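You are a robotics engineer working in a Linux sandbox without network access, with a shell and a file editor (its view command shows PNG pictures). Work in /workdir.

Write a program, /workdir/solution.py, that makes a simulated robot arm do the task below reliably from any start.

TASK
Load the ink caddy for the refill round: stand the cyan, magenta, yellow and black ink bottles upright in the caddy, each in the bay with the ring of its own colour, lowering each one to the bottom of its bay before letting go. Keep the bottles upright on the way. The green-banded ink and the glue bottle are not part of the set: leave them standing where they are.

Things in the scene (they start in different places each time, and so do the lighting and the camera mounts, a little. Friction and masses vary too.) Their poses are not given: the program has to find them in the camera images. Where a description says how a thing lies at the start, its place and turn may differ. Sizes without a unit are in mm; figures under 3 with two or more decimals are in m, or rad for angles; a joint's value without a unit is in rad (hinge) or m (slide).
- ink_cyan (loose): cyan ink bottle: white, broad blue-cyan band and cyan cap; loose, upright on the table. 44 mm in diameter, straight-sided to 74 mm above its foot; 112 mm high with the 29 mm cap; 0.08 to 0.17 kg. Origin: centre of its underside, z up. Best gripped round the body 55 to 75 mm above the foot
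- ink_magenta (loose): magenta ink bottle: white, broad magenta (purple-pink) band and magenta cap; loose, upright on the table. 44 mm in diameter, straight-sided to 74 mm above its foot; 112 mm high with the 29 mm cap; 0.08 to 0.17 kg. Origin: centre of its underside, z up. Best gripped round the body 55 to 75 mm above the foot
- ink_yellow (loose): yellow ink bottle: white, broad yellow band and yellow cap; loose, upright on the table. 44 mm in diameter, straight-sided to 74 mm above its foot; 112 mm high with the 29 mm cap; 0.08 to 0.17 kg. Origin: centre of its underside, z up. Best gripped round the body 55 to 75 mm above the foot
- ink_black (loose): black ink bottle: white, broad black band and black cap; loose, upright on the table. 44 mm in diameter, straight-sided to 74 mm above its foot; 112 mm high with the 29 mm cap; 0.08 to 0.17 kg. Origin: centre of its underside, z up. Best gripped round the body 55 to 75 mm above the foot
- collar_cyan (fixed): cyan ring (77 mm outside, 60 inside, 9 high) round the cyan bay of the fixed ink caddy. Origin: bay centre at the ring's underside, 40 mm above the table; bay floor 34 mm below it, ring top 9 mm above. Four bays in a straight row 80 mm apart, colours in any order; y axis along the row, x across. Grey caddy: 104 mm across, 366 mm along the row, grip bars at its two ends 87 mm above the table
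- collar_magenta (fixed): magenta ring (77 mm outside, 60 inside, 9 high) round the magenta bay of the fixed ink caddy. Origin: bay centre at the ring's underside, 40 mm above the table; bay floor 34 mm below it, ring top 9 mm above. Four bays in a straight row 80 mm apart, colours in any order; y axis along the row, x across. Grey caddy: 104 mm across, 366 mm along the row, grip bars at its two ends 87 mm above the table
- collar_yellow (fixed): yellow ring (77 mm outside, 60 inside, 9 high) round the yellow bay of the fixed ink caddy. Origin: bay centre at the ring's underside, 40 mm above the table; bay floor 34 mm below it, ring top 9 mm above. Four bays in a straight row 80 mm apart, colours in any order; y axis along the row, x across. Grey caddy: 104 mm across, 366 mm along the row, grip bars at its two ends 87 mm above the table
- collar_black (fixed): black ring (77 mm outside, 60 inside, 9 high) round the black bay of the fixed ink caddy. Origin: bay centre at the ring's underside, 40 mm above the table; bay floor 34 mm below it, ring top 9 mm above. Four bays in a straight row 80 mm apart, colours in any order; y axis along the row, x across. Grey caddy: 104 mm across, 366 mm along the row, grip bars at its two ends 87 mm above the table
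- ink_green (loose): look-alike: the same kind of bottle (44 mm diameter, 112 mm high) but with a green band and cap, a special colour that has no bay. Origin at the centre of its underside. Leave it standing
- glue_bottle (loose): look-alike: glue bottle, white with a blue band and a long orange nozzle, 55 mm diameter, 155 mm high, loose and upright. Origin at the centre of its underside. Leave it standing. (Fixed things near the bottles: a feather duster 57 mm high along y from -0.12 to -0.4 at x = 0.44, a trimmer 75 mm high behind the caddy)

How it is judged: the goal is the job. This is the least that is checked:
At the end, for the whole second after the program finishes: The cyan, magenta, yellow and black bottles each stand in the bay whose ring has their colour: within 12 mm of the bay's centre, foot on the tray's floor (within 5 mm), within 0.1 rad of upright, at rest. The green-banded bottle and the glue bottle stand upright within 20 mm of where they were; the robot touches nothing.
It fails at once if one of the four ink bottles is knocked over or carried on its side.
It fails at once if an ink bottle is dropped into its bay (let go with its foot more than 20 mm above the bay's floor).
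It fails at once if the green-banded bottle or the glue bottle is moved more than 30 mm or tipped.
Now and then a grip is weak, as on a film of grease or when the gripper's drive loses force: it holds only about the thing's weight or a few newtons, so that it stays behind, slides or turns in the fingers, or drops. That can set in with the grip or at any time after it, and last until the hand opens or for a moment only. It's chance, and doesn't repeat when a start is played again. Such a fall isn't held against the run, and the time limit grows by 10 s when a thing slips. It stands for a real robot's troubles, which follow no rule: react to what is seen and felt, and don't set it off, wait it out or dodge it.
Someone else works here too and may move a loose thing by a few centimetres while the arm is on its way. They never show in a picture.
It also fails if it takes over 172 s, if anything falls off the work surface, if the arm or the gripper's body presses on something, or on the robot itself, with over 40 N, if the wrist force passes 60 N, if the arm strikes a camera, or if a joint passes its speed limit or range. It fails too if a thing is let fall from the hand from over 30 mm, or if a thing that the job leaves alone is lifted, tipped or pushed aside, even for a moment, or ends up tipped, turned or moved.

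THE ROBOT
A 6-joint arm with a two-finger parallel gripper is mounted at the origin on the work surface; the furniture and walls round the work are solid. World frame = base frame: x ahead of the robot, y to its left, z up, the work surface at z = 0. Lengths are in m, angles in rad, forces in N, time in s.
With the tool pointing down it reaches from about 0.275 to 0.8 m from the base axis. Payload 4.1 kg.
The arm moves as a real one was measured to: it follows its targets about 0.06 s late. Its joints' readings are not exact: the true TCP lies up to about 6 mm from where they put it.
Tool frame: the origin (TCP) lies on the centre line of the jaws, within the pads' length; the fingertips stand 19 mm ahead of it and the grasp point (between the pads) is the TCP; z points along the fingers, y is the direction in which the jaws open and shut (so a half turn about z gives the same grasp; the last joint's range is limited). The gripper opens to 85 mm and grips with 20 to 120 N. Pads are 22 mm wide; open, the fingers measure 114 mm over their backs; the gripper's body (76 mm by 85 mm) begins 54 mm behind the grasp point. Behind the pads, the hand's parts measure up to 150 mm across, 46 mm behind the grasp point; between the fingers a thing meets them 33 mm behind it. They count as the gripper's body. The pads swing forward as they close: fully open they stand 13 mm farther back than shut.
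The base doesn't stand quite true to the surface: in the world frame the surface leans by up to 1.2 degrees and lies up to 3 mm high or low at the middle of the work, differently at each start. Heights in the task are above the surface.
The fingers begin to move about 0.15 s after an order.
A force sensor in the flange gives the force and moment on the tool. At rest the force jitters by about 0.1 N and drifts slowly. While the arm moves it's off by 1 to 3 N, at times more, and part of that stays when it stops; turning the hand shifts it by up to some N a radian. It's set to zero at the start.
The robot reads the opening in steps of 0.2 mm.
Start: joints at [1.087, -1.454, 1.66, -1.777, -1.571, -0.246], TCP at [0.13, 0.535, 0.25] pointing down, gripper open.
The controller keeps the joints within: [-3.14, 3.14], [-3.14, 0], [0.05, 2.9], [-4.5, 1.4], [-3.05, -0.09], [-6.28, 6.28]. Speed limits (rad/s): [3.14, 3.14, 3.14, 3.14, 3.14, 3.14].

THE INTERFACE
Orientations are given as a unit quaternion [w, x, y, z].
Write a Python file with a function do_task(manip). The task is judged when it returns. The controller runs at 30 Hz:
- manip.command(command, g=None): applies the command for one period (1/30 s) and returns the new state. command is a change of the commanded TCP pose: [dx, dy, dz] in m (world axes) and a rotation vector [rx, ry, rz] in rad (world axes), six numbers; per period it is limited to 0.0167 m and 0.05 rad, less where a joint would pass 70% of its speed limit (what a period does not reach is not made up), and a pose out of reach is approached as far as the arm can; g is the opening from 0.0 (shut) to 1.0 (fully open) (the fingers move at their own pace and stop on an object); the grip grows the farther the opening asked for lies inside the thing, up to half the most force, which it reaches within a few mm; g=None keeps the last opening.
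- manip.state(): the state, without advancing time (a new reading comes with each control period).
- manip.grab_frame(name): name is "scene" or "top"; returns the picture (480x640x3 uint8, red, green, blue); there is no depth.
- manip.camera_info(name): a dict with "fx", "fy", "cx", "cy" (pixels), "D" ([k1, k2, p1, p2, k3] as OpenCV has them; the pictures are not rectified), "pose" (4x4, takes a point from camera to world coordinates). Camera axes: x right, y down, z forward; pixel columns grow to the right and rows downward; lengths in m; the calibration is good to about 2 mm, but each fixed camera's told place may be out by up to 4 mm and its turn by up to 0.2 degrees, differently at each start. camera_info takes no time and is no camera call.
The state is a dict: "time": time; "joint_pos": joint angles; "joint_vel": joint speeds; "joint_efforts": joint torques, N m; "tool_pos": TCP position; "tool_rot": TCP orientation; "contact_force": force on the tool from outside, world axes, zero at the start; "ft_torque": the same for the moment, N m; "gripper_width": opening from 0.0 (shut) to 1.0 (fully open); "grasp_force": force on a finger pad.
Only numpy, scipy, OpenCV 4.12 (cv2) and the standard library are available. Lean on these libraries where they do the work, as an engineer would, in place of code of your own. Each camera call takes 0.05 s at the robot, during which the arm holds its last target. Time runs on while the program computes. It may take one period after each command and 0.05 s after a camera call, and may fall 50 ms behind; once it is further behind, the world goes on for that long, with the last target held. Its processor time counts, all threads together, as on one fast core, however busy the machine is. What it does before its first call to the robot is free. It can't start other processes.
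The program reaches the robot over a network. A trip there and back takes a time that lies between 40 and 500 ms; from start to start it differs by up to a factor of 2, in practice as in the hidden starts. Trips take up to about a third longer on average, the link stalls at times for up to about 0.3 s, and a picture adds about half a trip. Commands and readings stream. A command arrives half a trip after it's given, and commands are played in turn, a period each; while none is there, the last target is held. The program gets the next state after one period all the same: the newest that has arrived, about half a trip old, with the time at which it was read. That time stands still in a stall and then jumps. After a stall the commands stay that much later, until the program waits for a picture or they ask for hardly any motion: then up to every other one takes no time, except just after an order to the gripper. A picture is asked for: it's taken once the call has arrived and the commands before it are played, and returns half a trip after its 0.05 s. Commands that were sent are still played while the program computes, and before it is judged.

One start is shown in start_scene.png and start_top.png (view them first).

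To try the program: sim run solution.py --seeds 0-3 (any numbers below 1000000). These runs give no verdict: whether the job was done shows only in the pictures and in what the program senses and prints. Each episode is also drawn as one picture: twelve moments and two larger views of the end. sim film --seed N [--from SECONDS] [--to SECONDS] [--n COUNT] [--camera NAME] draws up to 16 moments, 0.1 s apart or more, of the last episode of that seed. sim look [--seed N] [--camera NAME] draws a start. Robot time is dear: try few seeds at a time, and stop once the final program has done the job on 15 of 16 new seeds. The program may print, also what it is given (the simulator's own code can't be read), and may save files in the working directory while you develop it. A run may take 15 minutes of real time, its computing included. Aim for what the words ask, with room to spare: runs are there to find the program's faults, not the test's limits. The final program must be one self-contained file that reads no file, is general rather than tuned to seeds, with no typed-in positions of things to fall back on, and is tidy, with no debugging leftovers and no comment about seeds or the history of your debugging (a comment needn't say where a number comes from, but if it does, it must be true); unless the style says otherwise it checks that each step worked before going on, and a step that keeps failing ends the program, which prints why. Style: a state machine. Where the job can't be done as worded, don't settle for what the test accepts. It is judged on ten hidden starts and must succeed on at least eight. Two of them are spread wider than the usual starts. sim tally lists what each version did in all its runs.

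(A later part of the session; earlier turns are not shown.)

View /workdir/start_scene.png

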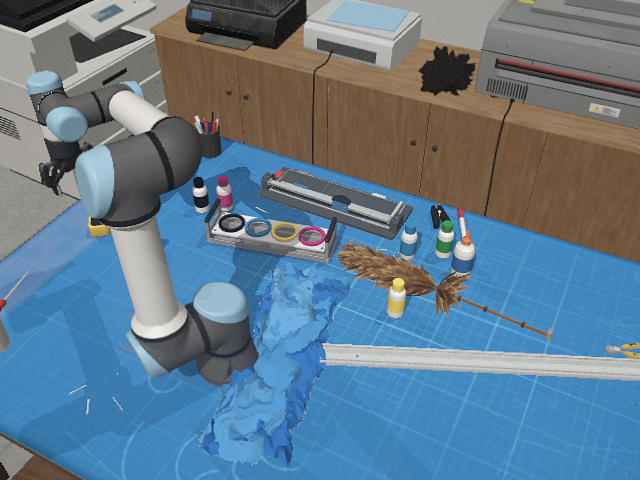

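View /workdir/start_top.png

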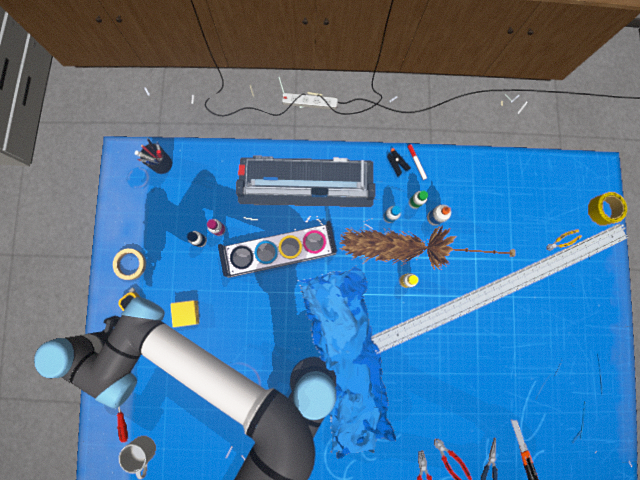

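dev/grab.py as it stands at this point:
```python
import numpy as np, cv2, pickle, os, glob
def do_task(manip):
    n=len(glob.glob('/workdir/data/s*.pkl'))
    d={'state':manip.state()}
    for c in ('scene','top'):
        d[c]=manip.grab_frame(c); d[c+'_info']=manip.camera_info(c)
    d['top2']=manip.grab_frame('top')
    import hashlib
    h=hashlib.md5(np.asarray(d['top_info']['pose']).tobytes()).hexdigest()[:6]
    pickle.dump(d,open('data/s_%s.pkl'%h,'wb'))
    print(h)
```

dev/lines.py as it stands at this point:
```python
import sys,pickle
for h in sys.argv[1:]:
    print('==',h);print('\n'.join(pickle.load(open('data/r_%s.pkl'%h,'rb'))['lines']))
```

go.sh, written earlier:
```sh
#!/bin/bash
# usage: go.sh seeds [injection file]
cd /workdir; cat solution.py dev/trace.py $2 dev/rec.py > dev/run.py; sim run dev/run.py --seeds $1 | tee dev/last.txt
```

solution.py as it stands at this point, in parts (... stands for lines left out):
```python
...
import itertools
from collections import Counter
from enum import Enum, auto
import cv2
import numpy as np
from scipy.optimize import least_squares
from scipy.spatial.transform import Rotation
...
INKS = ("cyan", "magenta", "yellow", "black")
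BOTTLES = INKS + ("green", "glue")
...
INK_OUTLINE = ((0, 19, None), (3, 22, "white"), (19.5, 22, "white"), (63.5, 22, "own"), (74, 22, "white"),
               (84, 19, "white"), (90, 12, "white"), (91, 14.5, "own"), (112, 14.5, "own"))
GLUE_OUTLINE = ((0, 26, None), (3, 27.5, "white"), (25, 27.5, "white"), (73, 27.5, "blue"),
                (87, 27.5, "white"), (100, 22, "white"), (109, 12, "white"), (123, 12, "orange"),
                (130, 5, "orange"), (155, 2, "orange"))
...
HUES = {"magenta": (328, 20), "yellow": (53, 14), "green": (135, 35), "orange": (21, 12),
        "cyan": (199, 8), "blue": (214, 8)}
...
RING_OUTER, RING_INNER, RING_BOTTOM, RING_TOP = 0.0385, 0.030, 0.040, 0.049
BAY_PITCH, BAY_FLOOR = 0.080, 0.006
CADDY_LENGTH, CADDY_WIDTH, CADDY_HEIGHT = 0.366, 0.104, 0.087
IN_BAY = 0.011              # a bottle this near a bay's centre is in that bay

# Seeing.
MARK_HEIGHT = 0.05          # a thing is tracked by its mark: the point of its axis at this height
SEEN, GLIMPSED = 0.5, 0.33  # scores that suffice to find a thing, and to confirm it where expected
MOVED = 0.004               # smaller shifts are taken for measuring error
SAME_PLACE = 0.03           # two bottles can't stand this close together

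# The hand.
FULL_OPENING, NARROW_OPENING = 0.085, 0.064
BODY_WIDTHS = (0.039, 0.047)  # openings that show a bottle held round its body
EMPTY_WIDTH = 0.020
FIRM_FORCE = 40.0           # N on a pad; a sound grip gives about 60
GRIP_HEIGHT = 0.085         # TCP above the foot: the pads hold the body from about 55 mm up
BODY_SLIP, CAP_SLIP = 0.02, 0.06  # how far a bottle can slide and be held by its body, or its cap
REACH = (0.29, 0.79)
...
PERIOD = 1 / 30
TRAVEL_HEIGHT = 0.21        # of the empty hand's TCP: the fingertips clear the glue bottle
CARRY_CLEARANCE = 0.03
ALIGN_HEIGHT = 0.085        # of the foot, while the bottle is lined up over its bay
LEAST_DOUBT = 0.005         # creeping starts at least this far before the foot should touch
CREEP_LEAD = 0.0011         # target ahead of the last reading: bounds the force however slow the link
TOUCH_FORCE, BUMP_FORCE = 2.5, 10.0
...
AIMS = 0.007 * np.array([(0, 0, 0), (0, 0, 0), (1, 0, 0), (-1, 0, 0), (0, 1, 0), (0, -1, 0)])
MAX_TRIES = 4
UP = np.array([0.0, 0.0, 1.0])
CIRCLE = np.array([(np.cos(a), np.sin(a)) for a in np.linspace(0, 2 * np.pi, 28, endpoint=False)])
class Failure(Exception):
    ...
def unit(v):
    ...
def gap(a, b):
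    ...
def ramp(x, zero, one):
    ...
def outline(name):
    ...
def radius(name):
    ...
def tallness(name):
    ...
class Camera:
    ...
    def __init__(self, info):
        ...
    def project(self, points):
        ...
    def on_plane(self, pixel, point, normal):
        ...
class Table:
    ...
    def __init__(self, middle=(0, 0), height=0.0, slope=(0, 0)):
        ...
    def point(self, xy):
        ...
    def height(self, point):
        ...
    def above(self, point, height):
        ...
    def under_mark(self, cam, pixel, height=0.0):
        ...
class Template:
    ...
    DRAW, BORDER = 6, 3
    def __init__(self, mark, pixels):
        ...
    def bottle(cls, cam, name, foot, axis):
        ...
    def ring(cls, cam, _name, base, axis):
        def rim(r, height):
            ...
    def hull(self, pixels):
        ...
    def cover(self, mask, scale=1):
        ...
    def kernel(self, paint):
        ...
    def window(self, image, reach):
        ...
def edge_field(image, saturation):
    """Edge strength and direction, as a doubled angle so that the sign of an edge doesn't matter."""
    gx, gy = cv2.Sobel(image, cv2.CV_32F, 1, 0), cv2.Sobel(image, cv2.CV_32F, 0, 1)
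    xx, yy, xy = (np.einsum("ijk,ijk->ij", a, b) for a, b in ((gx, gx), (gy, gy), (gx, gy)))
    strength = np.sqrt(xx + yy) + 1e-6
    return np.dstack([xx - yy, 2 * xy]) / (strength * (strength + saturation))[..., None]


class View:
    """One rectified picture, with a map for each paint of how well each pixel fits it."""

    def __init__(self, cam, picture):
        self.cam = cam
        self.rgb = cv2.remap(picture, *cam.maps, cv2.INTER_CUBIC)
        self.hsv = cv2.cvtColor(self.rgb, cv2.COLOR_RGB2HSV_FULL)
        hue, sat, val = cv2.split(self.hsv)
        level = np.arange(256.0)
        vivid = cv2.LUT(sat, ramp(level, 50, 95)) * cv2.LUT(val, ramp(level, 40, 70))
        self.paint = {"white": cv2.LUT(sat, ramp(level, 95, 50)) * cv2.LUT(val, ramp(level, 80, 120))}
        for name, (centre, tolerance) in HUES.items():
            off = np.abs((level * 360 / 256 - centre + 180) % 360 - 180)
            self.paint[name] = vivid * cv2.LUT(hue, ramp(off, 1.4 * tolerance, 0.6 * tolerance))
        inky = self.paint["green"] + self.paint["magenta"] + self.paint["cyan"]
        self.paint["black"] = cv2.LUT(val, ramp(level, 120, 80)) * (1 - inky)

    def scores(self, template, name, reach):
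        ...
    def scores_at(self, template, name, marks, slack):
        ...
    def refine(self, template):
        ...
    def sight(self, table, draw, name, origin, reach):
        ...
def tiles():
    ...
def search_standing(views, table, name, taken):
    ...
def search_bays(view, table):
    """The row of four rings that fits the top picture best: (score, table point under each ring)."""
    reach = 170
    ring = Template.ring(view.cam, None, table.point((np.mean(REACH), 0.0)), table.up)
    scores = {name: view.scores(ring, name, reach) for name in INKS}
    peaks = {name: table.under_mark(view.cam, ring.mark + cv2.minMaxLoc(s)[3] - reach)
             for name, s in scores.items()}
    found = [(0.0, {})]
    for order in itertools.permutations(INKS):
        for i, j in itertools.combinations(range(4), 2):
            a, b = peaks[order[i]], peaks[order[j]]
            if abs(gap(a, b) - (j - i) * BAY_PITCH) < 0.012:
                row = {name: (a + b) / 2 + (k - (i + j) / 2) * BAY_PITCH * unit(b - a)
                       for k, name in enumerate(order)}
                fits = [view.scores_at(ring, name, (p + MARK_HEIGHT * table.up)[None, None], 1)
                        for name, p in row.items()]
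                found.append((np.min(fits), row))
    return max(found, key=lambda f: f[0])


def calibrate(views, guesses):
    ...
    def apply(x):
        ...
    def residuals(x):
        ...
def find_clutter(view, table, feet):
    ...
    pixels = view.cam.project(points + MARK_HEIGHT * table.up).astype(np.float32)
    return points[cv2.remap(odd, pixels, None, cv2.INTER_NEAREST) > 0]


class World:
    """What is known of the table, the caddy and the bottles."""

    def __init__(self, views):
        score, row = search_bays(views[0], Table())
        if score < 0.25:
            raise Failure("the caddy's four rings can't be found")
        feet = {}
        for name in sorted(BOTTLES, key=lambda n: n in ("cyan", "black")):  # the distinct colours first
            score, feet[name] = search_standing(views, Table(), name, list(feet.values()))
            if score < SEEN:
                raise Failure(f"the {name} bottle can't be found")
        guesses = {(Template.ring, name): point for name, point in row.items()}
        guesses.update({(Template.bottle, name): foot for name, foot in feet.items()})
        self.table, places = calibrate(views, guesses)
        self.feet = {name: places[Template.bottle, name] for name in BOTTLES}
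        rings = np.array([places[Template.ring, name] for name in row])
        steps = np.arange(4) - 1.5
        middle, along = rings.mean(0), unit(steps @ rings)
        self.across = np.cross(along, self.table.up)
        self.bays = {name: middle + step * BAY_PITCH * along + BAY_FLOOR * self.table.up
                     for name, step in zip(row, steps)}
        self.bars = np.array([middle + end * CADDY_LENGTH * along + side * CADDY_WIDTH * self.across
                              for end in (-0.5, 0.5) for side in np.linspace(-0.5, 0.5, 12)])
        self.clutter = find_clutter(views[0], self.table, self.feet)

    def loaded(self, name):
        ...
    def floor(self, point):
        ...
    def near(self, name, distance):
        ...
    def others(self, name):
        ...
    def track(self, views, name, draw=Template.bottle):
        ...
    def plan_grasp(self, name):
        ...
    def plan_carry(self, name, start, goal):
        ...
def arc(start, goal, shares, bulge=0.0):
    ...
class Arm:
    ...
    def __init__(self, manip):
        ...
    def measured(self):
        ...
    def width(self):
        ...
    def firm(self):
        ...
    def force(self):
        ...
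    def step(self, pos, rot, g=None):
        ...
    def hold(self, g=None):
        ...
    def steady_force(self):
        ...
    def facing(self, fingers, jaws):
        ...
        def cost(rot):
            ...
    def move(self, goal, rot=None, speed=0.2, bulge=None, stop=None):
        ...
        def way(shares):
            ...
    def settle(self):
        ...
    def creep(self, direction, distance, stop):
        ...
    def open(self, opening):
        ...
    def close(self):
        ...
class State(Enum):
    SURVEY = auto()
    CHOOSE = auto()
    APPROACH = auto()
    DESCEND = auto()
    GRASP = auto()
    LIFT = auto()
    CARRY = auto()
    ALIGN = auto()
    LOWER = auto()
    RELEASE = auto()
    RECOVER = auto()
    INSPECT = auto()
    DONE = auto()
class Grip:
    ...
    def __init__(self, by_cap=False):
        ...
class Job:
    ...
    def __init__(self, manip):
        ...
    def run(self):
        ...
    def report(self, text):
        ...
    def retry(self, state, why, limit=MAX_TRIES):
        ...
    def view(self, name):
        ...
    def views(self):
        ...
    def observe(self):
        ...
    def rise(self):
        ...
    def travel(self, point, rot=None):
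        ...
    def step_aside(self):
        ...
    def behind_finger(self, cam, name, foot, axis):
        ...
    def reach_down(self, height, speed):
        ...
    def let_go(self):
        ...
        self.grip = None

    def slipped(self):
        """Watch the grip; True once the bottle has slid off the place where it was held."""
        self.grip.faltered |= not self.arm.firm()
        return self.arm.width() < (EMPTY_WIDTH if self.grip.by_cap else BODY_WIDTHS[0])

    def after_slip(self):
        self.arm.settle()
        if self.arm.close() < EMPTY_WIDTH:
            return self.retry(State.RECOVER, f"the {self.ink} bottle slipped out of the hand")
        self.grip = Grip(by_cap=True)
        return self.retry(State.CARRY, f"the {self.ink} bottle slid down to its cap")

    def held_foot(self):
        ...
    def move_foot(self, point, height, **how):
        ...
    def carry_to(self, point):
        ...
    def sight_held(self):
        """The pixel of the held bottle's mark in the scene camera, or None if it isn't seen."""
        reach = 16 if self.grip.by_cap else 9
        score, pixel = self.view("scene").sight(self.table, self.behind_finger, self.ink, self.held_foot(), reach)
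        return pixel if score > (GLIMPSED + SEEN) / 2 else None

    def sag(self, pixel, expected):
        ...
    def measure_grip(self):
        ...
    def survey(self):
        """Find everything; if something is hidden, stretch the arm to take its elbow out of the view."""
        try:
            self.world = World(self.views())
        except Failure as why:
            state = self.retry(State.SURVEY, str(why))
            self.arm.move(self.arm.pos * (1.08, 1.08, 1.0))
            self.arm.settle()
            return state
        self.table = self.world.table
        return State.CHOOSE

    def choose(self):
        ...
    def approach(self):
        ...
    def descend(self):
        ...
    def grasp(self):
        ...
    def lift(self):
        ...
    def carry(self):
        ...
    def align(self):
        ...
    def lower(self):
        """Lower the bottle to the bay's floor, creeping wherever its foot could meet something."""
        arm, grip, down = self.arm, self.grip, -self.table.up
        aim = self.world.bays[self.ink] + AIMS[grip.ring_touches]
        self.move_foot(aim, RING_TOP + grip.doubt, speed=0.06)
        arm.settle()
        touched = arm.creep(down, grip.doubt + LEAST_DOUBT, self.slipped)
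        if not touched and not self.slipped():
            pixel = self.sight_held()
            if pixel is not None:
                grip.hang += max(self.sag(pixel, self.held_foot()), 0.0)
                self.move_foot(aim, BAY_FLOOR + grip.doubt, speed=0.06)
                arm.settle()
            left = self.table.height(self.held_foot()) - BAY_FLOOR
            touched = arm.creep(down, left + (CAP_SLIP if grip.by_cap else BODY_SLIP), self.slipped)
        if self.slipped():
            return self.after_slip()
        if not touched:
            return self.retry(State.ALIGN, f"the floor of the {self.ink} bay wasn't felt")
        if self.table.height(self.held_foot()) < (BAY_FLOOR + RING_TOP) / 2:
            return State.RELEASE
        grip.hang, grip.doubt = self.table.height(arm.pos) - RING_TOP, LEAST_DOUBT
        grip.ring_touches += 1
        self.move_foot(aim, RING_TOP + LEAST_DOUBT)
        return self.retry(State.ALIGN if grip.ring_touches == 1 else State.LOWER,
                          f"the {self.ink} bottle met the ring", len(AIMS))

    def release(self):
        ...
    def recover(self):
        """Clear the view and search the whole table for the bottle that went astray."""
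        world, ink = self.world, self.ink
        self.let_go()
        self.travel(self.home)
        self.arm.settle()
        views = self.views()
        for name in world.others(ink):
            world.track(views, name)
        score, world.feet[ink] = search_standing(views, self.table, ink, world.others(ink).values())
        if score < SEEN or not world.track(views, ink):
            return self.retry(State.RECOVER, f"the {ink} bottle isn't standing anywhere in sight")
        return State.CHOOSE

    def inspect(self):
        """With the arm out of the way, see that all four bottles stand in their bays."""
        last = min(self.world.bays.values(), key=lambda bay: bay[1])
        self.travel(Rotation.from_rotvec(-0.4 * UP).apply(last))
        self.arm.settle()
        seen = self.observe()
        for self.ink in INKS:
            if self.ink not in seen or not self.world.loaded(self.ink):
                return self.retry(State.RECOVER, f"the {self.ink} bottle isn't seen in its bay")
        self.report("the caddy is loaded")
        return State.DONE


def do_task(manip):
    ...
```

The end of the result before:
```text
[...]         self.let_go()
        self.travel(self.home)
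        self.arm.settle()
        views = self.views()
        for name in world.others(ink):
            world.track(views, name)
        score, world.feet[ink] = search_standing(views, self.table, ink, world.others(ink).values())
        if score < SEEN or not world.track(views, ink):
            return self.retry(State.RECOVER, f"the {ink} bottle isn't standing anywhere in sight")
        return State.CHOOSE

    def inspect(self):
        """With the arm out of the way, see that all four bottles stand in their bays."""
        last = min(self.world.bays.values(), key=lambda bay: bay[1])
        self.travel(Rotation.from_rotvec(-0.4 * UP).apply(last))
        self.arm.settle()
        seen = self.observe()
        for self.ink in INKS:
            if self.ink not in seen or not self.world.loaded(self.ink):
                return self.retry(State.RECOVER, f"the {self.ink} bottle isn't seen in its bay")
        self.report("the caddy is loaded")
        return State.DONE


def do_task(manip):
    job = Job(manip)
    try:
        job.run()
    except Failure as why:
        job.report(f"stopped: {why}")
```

```bash
cd /workdir; i=12; for s in 120 116 100 105; do h=$(sim run dev/grab.py --seeds $s | awk '/printed/{getline;print $1}'); mv data/s_$h.pkl data/seed$i.pkl; i=$((i+1)); done
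cat > dev/t6.py <<'E'
import sys,pickle; sys.path.insert(0,'.')
from solution import *
T=Table();ims=[]
for s in range(12,16):
    d=pickle.load(open(f'data/seed{s}.pkl','rb'))
    views=[View(Camera(d[c+'_info']),d[c]) for c in('top','scene')]
    for n in BOTTLES:
        sc,p=search_standing(views,T,n,[]);print(s,n,'%.2f'%sc,p.round(3),['%.2f'%v.sight(T,Template.bottle,n,p,5)[0] for v in views])
    ims.append(np.hstack([d['top'][140:320,130:490],d['scene'][140:320,130:490]]))
cv2.imwrite('pics/z.png',cv2.resize(np.vstack(ims)[...,::-1],None,fx=2.4,fy=2.4,interpolation=cv2.INTER_CUBIC))
E
python3 dev/t6.py
```

View /workdir/pics/z.png

```text
12 cyan 0.45 [0.465 0.497 0.   ] ['0.63', '0.07']
12 magenta 0.86 [ 0.342 -0.368  0.   ] ['0.84', '0.92']
12 yellow 0.88 [ 0.64  -0.248  0.   ] ['0.86', '0.91']
12 black 0.82 [ 0.533 -0.358  0.   ] ['0.78', '0.95']
12 green 0.83 [0.528 0.277 0.   ] ['0.80', '0.89']
12 glue 0.75 [ 0.508 -0.44   0.   ] ['0.73', '0.78']
13 cyan 0.55 [ 0.508 -0.488  0.   ] ['0.44', '0.73']
13 magenta 0.78 [ 0.53  -0.293  0.   ] ['0.67', '0.90']
13 yellow 0.61 [ 0.598 -0.268  0.   ] ['0.64', '0.48']
13 black 0.84 [ 0.33  -0.275  0.   ] ['0.77', '0.92']
13 green 0.77 [0.54  0.357 0.   ] ['0.71', '0.92']
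13 glue 0.75 [0.588 0.445 0.   ] ['0.73', '0.81']
14 cyan 0.66 [0.478 0.36  0.   ] ['0.68', '0.71']
14 magenta 0.77 [ 0.525 -0.26   0.   ] ['0.76', '0.77']
14 yellow 0.68 [0.5  0.43 0.  ] ['0.65', '0.77']
14 black 0.75 [ 0.625 -0.338  0.   ] ['0.83', '0.73']
14 green 0.78 [ 0.348 -0.3    0.   ] ['0.74', '0.81']
14 glue 0.65 [ 0.56  -0.393  0.   ] ['0.58', '0.83']
15 cyan 0.59 [ 0.435 -0.435  0.   ] ['0.56', '0.69']
15 magenta 0.86 [ 0.57  -0.315  0.   ] ['0.83', '0.89']
15 yellow 0.88 [ 0.308 -0.373  0.   ] ['0.80', '0.91']
15 black 0.83 [0.578 0.377 0.   ] ['0.76', '0.89']
15 green 0.68 [0.54  0.475 0.   ] ['0.70', '0.70']
15 glue 0.69 [ 0.65 -0.28  0.  ] ['0.74', '0.60']
```

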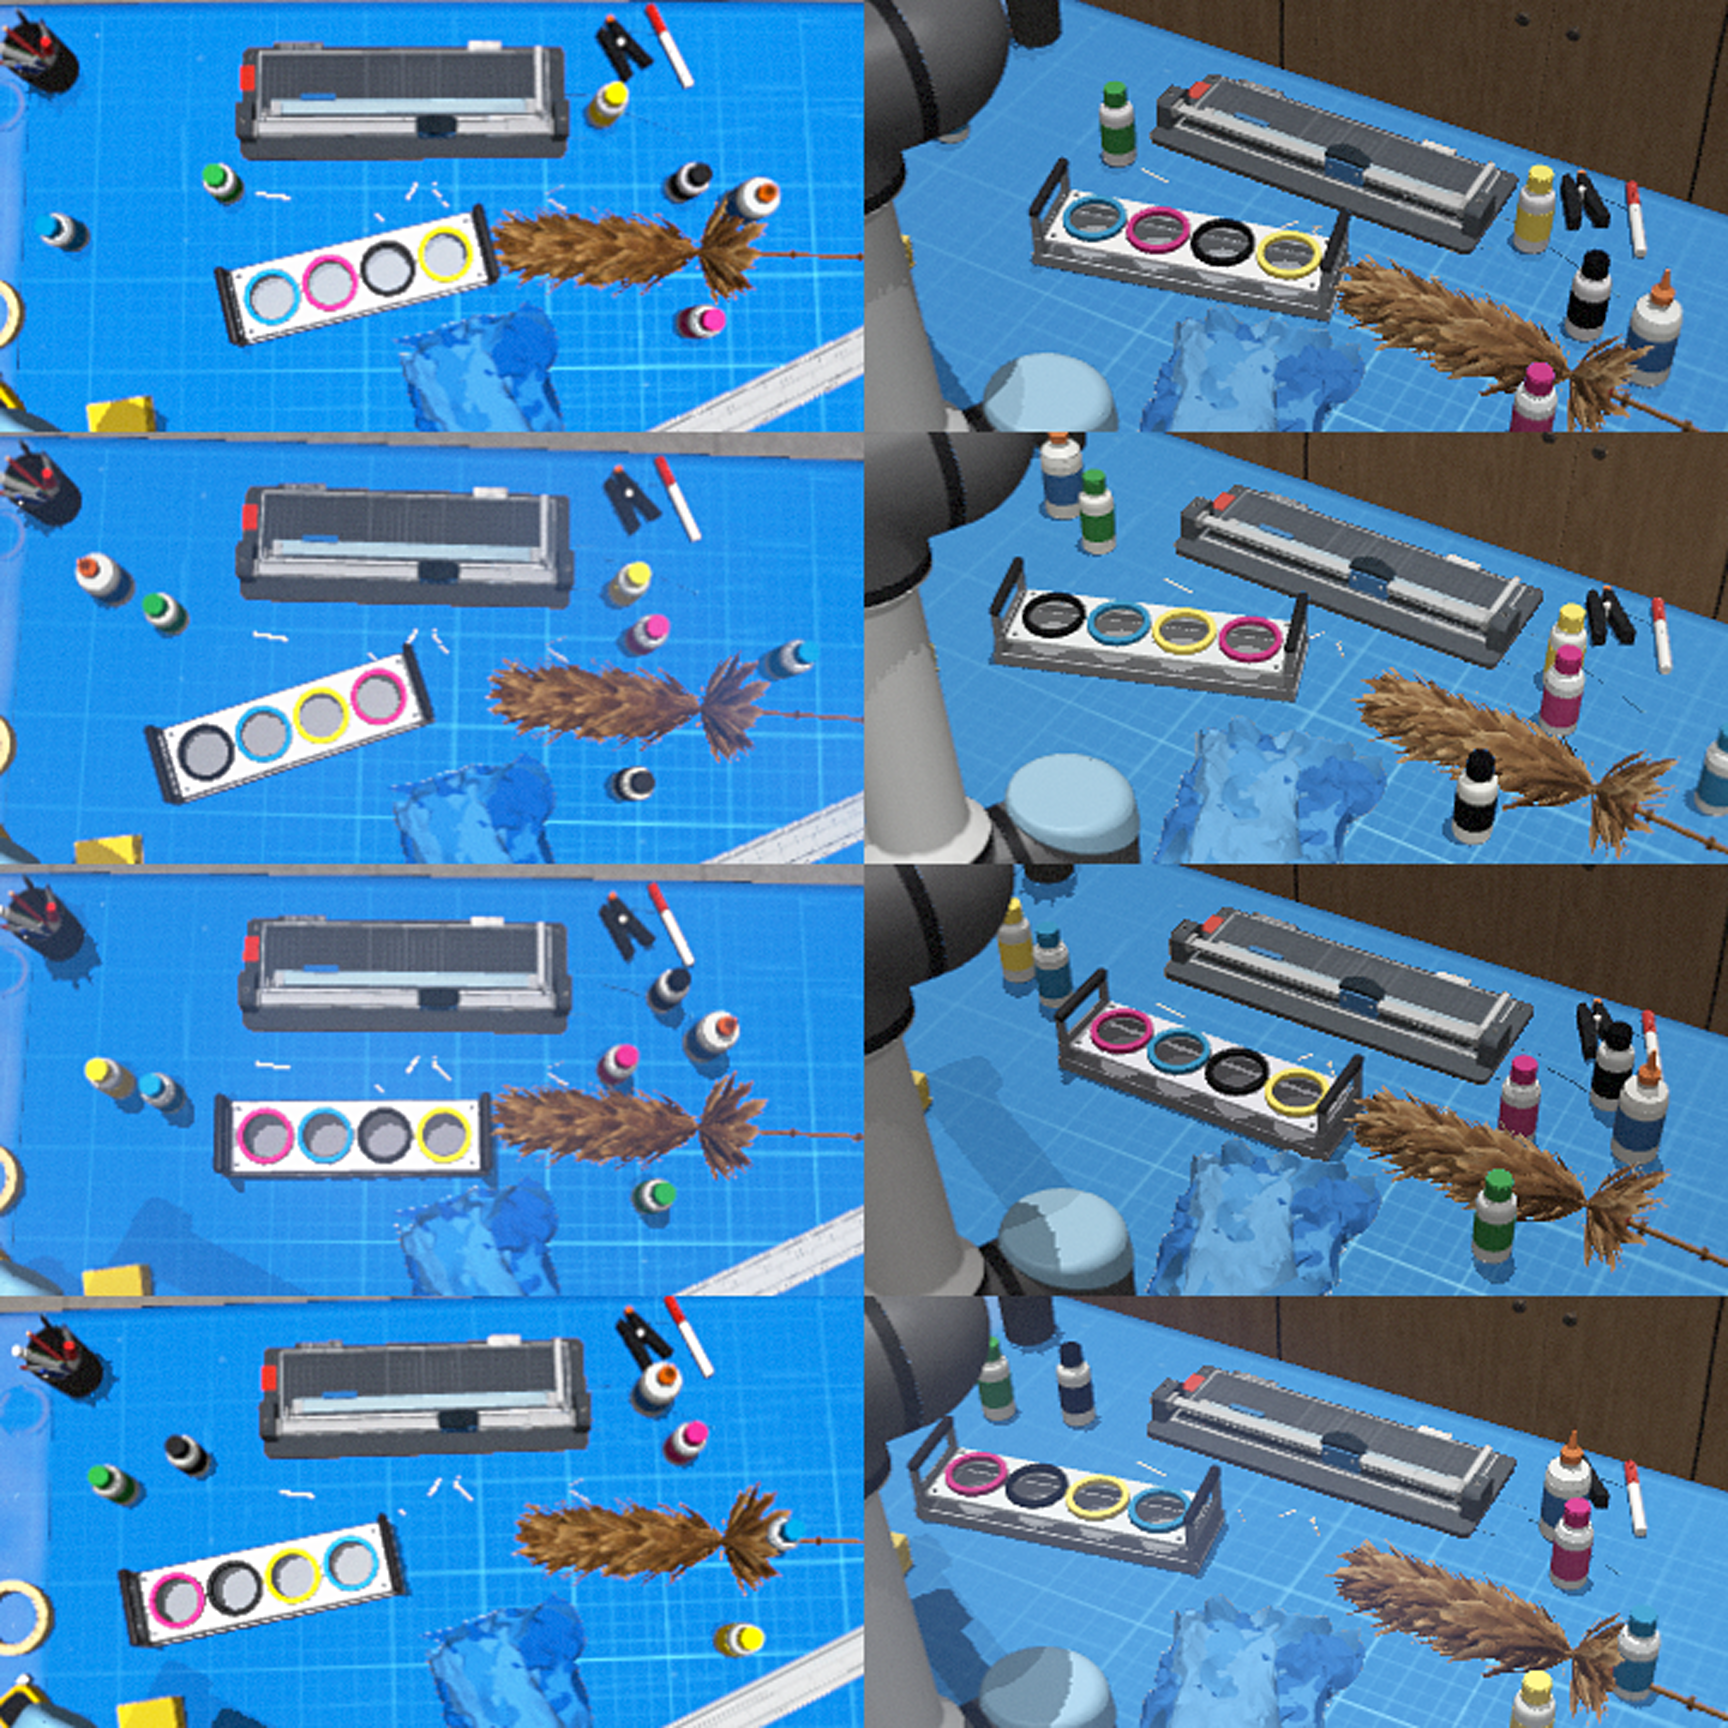

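```bash
cd /workdir; cp solution.py dev/old.py; python3 - <<'E'
s=open('solution.py').read()
def rep(a,b):
    global s
    assert s.count(a)==1,a
    s=s.replace(a,b)
rep('''class View:
''','''def levelled(picture):
    """The picture without its veil of stray light, and at a standard brightness."""
    pixels = cv2.resize(picture, None, fx=0.25, fy=0.25, interpolation=cv2.INTER_AREA).reshape(-1, 3)
    dark = np.percentile(pixels, 0.2, axis=0)
    light = np.percentile((pixels - dark).min(axis=1), 99.5)
    levels = 12 + (np.arange(256)[:, None] - dark) * 215 / light
    return cv2.LUT(picture, np.clip(levels, 0, 255).astype(np.uint8)[None])


class View:
''')
rep("cv2.remap(picture, *cam.maps","cv2.remap(levelled(picture), *cam.maps")
open('solution.py','w').write(s)
E
cat > dev/t7.py <<'E'
import sys,pickle; sys.path[:0]=['.','dev']
import solution,old,numpy as np,cv2
np.set_printoptions(precision=2,suppress=True,linewidth=200)
D=[pickle.load(open(f'data/seed{s}.pkl','rb')) for s in range(16)]
def V(M,d,f=lambda x:x): return [M.View(M.Camera(d[c+'_info']),np.clip(f(d[c].astype(float)),0,255).astype(np.uint8)) for c in('top','scene')]
T=old.Table();P=[]
for d in D:
    v=V(old,d);P.append(({n:old.search_standing(v,T,n,[])[1] for n in old.BOTTLES},old.search_bays(v[0],T)[1]))
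    o=[]
    for c in('top','scene'):
        px=cv2.resize(d[c],None,fx=.25,fy=.25,interpolation=cv2.INTER_AREA).reshape(-1,3);k=np.percentile(px,0.2,axis=0);o+=[k.round(),np.percentile((px-k).min(1),99.5).round()]
    print(*o)
for nm,f in (('plain',lambda x:x),('haze',lambda x:.85*x+.15*x.mean((0,1))*1.3),('dim',lambda x:.7*x),('cool',lambda x:x*[.94,1,1.06]),('warm',lambda x:x*[1.06,1,.94])):
  for M in(old,solution):
    S=[];R=[]
    for d,(b,r) in zip(D,P):
        vs=V(M,d,f)
        S.append([[v.sight(T,M.Template.bottle,n,p,5)[0] for n,p in b.items()] for v in vs]);R.append(M.search_bays(vs[0],T)[0])
    print(nm,M.__name__,'min',np.min(S,0).ravel(),'cyan mean',np.mean(S,0)[:,0],'row %.2f'%min(R))
for M in(old,solution):
    print('false',[round(float(max(M.search_standing(V(M,d),T,n,b.values())[0] for d,(b,r) in zip(D,P))),2) for n in('cyan','black')])
E
python3 dev/t7.py
```

```text
[14. 32. 26.] 211.0 [32. 32. 31.] 178.0
[11. 29. 20.] 208.0 [22. 22. 23.] 186.0
[11. 27. 19.] 221.0 [18. 19. 20.] 196.0
[14. 31. 24.] 209.0 [20. 20. 21.] 185.0
[ 6. 26. 17.] 223.0 [19. 19. 19.] 192.0
[ 7. 23. 15.] 222.0 [16. 17. 18.] 206.0
[ 6. 24. 16.] 206.0 [22. 21. 22.] 194.0
[ 6. 20. 13.] 210.0 [25. 27. 26.] 197.0
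[ 9. 26. 18.] 224.0 [36. 35. 34.] 182.0
[ 7. 25. 17.] 220.0 [19. 18. 20.] 207.0
[15. 40. 30.] 201.0 [26. 27. 27.] 182.0
[10. 26. 19.] 216.0 [17. 17. 17.] 177.0
[ 7. 26. 17.] 223.0 [13. 13. 14.] 190.0
[10. 32. 19.] 213.0 [16. 16. 17.] 196.0
[14. 34. 22.] 213.0 [13. 13. 14.] 194.0
[ 8. 25. 17.] 224.0 [25. 25. 25.] 199.0
plain old min [0.44 0.62 0.64 0.6  0.64 0.58 0.07 0.76 0.48 0.73 0.52 0.6 ] cyan mean [0.64 0.66] row 0.43
plain solution min [0.46 0.66 0.6  0.61 0.58 0.04 0.07 0.76 0.48 0.78 0.52 0.61] cyan mean [0.58 0.66] row 0.37
haze old min [0.43 0.58 0.51 0.55 0.62 0.51 0.07 0.71 0.47 0.76 0.51 0.68] cyan mean [0.64 0.66] row 0.13
haze solution min [0.47 0.66 0.6  0.6  0.58 0.04 0.07 0.76 0.48 0.78 0.52 0.61] cyan mean [0.59 0.66] row 0.39
dim old min [0.37 0.53 0.54 0.49 0.49 0.46 0.01 0.48 0.38 0.3  0.31 0.46] cyan mean [0.53 0.55] row 0.63
dim solution min [0.46 0.65 0.61 0.6  0.58 0.05 0.07 0.76 0.48 0.78 0.52 0.61] cyan mean [0.58 0.65] row 0.38
cool old min [0.41 0.55 0.46 0.6  0.63 0.52 0.07 0.73 0.47 0.74 0.52 0.62] cyan mean [0.65 0.64] row 0.33
cool solution min [0.42 0.59 0.56 0.6  0.56 0.04 0.08 0.76 0.47 0.79 0.53 0.61] cyan mean [0.55 0.63] row 0.22
warm old min [0.46 0.69 0.66 0.61 0.65 0.62 0.06 0.77 0.47 0.77 0.52 0.61] cyan mean [0.57 0.62] row 0.46
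warm solution min [0.39 0.7  0.6  0.6  0.6  0.05 0.06 0.77 0.47 0.79 0.52 0.61] cyan mean [0.56 0.62] row 0.41
false [0.33, 0.34]
false [0.26, 0.34]
```

```bash
cd /workdir; python3 - <<'E'
s=open('solution.py').read()
def rep(a,b):
    global s
    assert s.count(a)==1,a
    s=s.replace(a,b)
def between(a,b,new):
    global s
    i=s.index(a);j=s.index(b,i);s=s[:i]+new+s[j:]
between("def levelled","class View",'''def levelled(picture):
    """The picture at a standard brightness of its whites."""
    white = np.percentile(picture[::3, ::3].min(axis=2), 99.5)
    return cv2.convertScaleAbs(picture, alpha=235 / max(white, 1))


''')
rep("ramp(level, 120, 80)","ramp(level, 135, 75)")
rep("found.append((np.min(fits), row))","found.append((np.mean(fits), row))")
rep('''    def __init__(self, views):
        score, row''','''    def __init__(self, views, least_score):
        score, row''')
rep("        if score < 0.25:","        if score < SEEN:")
rep('''            if score < SEEN:
                raise Failure(f"the {name}''','''            if score < least_score:
                raise Failure(f"the {name}''')
rep("World(self.views())","World(self.views(), PARTLY_SEEN if self.tries else SEEN)")
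rep("(GLIMPSED + SEEN) / 2","PARTLY_SEEN")
rep("if score < SEEN or not world.track","if score < PARTLY_SEEN or not world.track")
between("SEEN, GLIMPSED =","MOVED =",'''SEEN = 0.5                  # score of a thing in plain view
PARTLY_SEEN = 0.4           # of one that the hand or the arm may partly hide
GLIMPSED = 0.33             # enough only to confirm a thing where it is expected
''')
rep('''        for self.ink in INKS:
            if self.ink not in seen or not self.world.loaded(self.ink):
                return self.retry(State.RECOVER, f"the {self.ink} bottle''','''        for ink in INKS:
            if ink not in seen or not self.world.loaded(ink):
                self.ink = ink
                return self.retry(State.RECOVER, f"the {ink} bottle''')
rep('''        if not touched:
            return self.retry(State.ALIGN''','''        if not touched:
            return self.retry(State.ALIGN''')
rep('''    def after_slip(self):
''','''    def after_slip(self):
        """Go on with the bottle if the fingers have caught its cap, or else search for it."""
''')
open('solution.py','w').write(s)
E
python3 dev/t7.py | tail -12; dev/go.sh 120; python3 dev/lines.py $(awk '/rec /{print $2}' dev/last.txt) | cut -c1-130 | head -30
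```

```text
plain old min [0.44 0.62 0.64 0.6  0.64 0.58 0.07 0.76 0.48 0.73 0.52 0.6 ] cyan mean [0.64 0.66] row 0.43
plain solution min [0.44 0.62 0.65 0.6  0.64 0.58 0.07 0.76 0.48 0.77 0.52 0.59] cyan mean [0.64 0.67] row 0.82
haze old min [0.43 0.58 0.51 0.55 0.62 0.51 0.07 0.71 0.47 0.76 0.51 0.68] cyan mean [0.64 0.66] row 0.13
haze solution min [0.43 0.57 0.51 0.55 0.62 0.51 0.08 0.71 0.47 0.67 0.5  0.67] cyan mean [0.64 0.66] row 0.69
dim old min [0.37 0.53 0.54 0.49 0.49 0.46 0.01 0.48 0.38 0.3  0.31 0.46] cyan mean [0.53 0.55] row 0.63
dim solution min [0.45 0.62 0.65 0.6  0.64 0.58 0.07 0.76 0.48 0.76 0.52 0.59] cyan mean [0.63 0.66] row 0.82
cool old min [0.41 0.55 0.46 0.6  0.63 0.52 0.07 0.73 0.47 0.74 0.52 0.62] cyan mean [0.65 0.64] row 0.33
cool solution min [0.4  0.54 0.46 0.6  0.64 0.52 0.08 0.73 0.47 0.78 0.52 0.63] cyan mean [0.65 0.63] row 0.68
warm old min [0.46 0.69 0.66 0.61 0.65 0.62 0.06 0.77 0.47 0.77 0.52 0.61] cyan mean [0.57 0.62] row 0.46
warm solution min [0.47 0.69 0.66 0.61 0.68 0.64 0.07 0.77 0.47 0.79 0.52 0.61] cyan mean [0.58 0.62] row 0.76
false [0.33, 0.34]
false [0.33, 0.34]
seed 120: ran (98.25 s, 2.69 s of it while the program computed)
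  peaks (forces smoothed over 0.04 s; joint_speed as a share of its limit): {'wrist_N': 21.01, 'joint_speed': 0.48}
  printed:
    rec d0962b
       1.6 s  the cyan bottle can't be found
      29.0 s  cyan is in its bay, 2.0 mm off centre
      49.7 s  yellow is in its bay, 0.8 mm off centre
      71.7 s  black is in its bay, 0.8 mm off centre
      94.3 s  magenta is in its bay, 0.5 mm off centre
      96.8 s  the caddy is loaded
seed 120 drawn, picture: /workdir/pics/film_56_120.png
1 run
== d0962b
   2.3 SURVEY None  
   4.5 SURVEY None  
   4.5 CHOOSE cyan [ 0.468  0.495 -0.005] room 0.025 [-0.97 -0.23  0.01] 0.085 
   7.2 APPROACH cyan  cyT 0.09(-45.1,-24.4) cyS 0.81(-1.8,-0.8) maT 0.86(0.2,-0.2) maS 0.95(-0.3,-0.2) yeT 0.85(0.2,0.0) yeS 0.96(
   8.5 DESCEND cyan  cyS 0.82(-2.0,-1.2)
  11.4 GRASP cyan  cyS 0.77(-2.2,-1.1)
  13.0 LIFT cyan  cyS 0.77(-3.0,-1.3) cyS 0.78(-4.0,-2.0)
  14.9 CARRY cyan  
  16.0 ALIGN cyan  cyS 0.71(-4.9,0.3) sag 4.2
  26.8 LOWER cyan foot 5.6 doubt 12.6 cyS 0.66(0.2,0.2) sag -0.2
  29.0 RELEASE cyan jaw 2.1 cyS 0.64(2.0,0.0)
  29.0 CHOOSE yellow [ 0.639 -0.246  0.001] room 0.025 [-0.88 -0.48  0.01] 0.085 
  32.2 APPROACH yellow  cyT 0.50(0.8,1.2) cyS 0.24(-55.7,-59.0) maT 0.11(3.1,-13.0) maS 0.94(-0.3,-0.2) yeT 0.00(81.5,77.3) yeS 0.
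  33.5 DESCEND yellow  yeS 0.95(0.2,-0.3)
  36.4 GRASP yellow  yeS 0.95(-0.3,-0.9)
  37.9 LIFT yellow  yeS 0.92(-4.8,-3.3) yeS 0.92(-5.3,-3.2)
  39.9 CARRY yellow  
  41.0 ALIGN yellow  yeS 0.79(-2.2,-0.7) sag 0.2
  47.8 LOWER yellow foot 6.2 doubt 5.1 yeS 0.81(-0.7,-0.0) sag 0.6
  49.7 RELEASE yellow jaw 2.4 yeS 0.74(-0.1,-0.8)
  49.7 CHOOSE black [ 0.532 -0.354  0.003] room 0.025 [-0.55  0.83 -0.01] 0.085 
  53.0 APPROACH black  cyT 0.49(0.9,1.2) cyS 0.11(-50.8,-63.5) maT 0.77(0.2,0.1) maS 0.94(-0.2,-0.2) yeT 0.70(1.3,0.9) yeS 0.71(-0
  54.1 DESCEND black  blS 0.93(0.2,-0.4)
  57.3 GRASP black  blS 0.89(0.6,-0.3)
  58.8 LIFT black  blS 0.86(3.0,-3.7) blS 0.90(2.3,-3.8)
  61.9 CARRY black  
  63.0 ALIGN black  blS 0.72(-1.0,-0.6) sag -1.2
  69.7 LOWER black foot 6.0 doubt 5.0 blS 0.70(-1.5,-0.3) sag 1.4
  71.7 RELEASE black jaw 2.3 blS 0.72(-0.2,-0.8)
```

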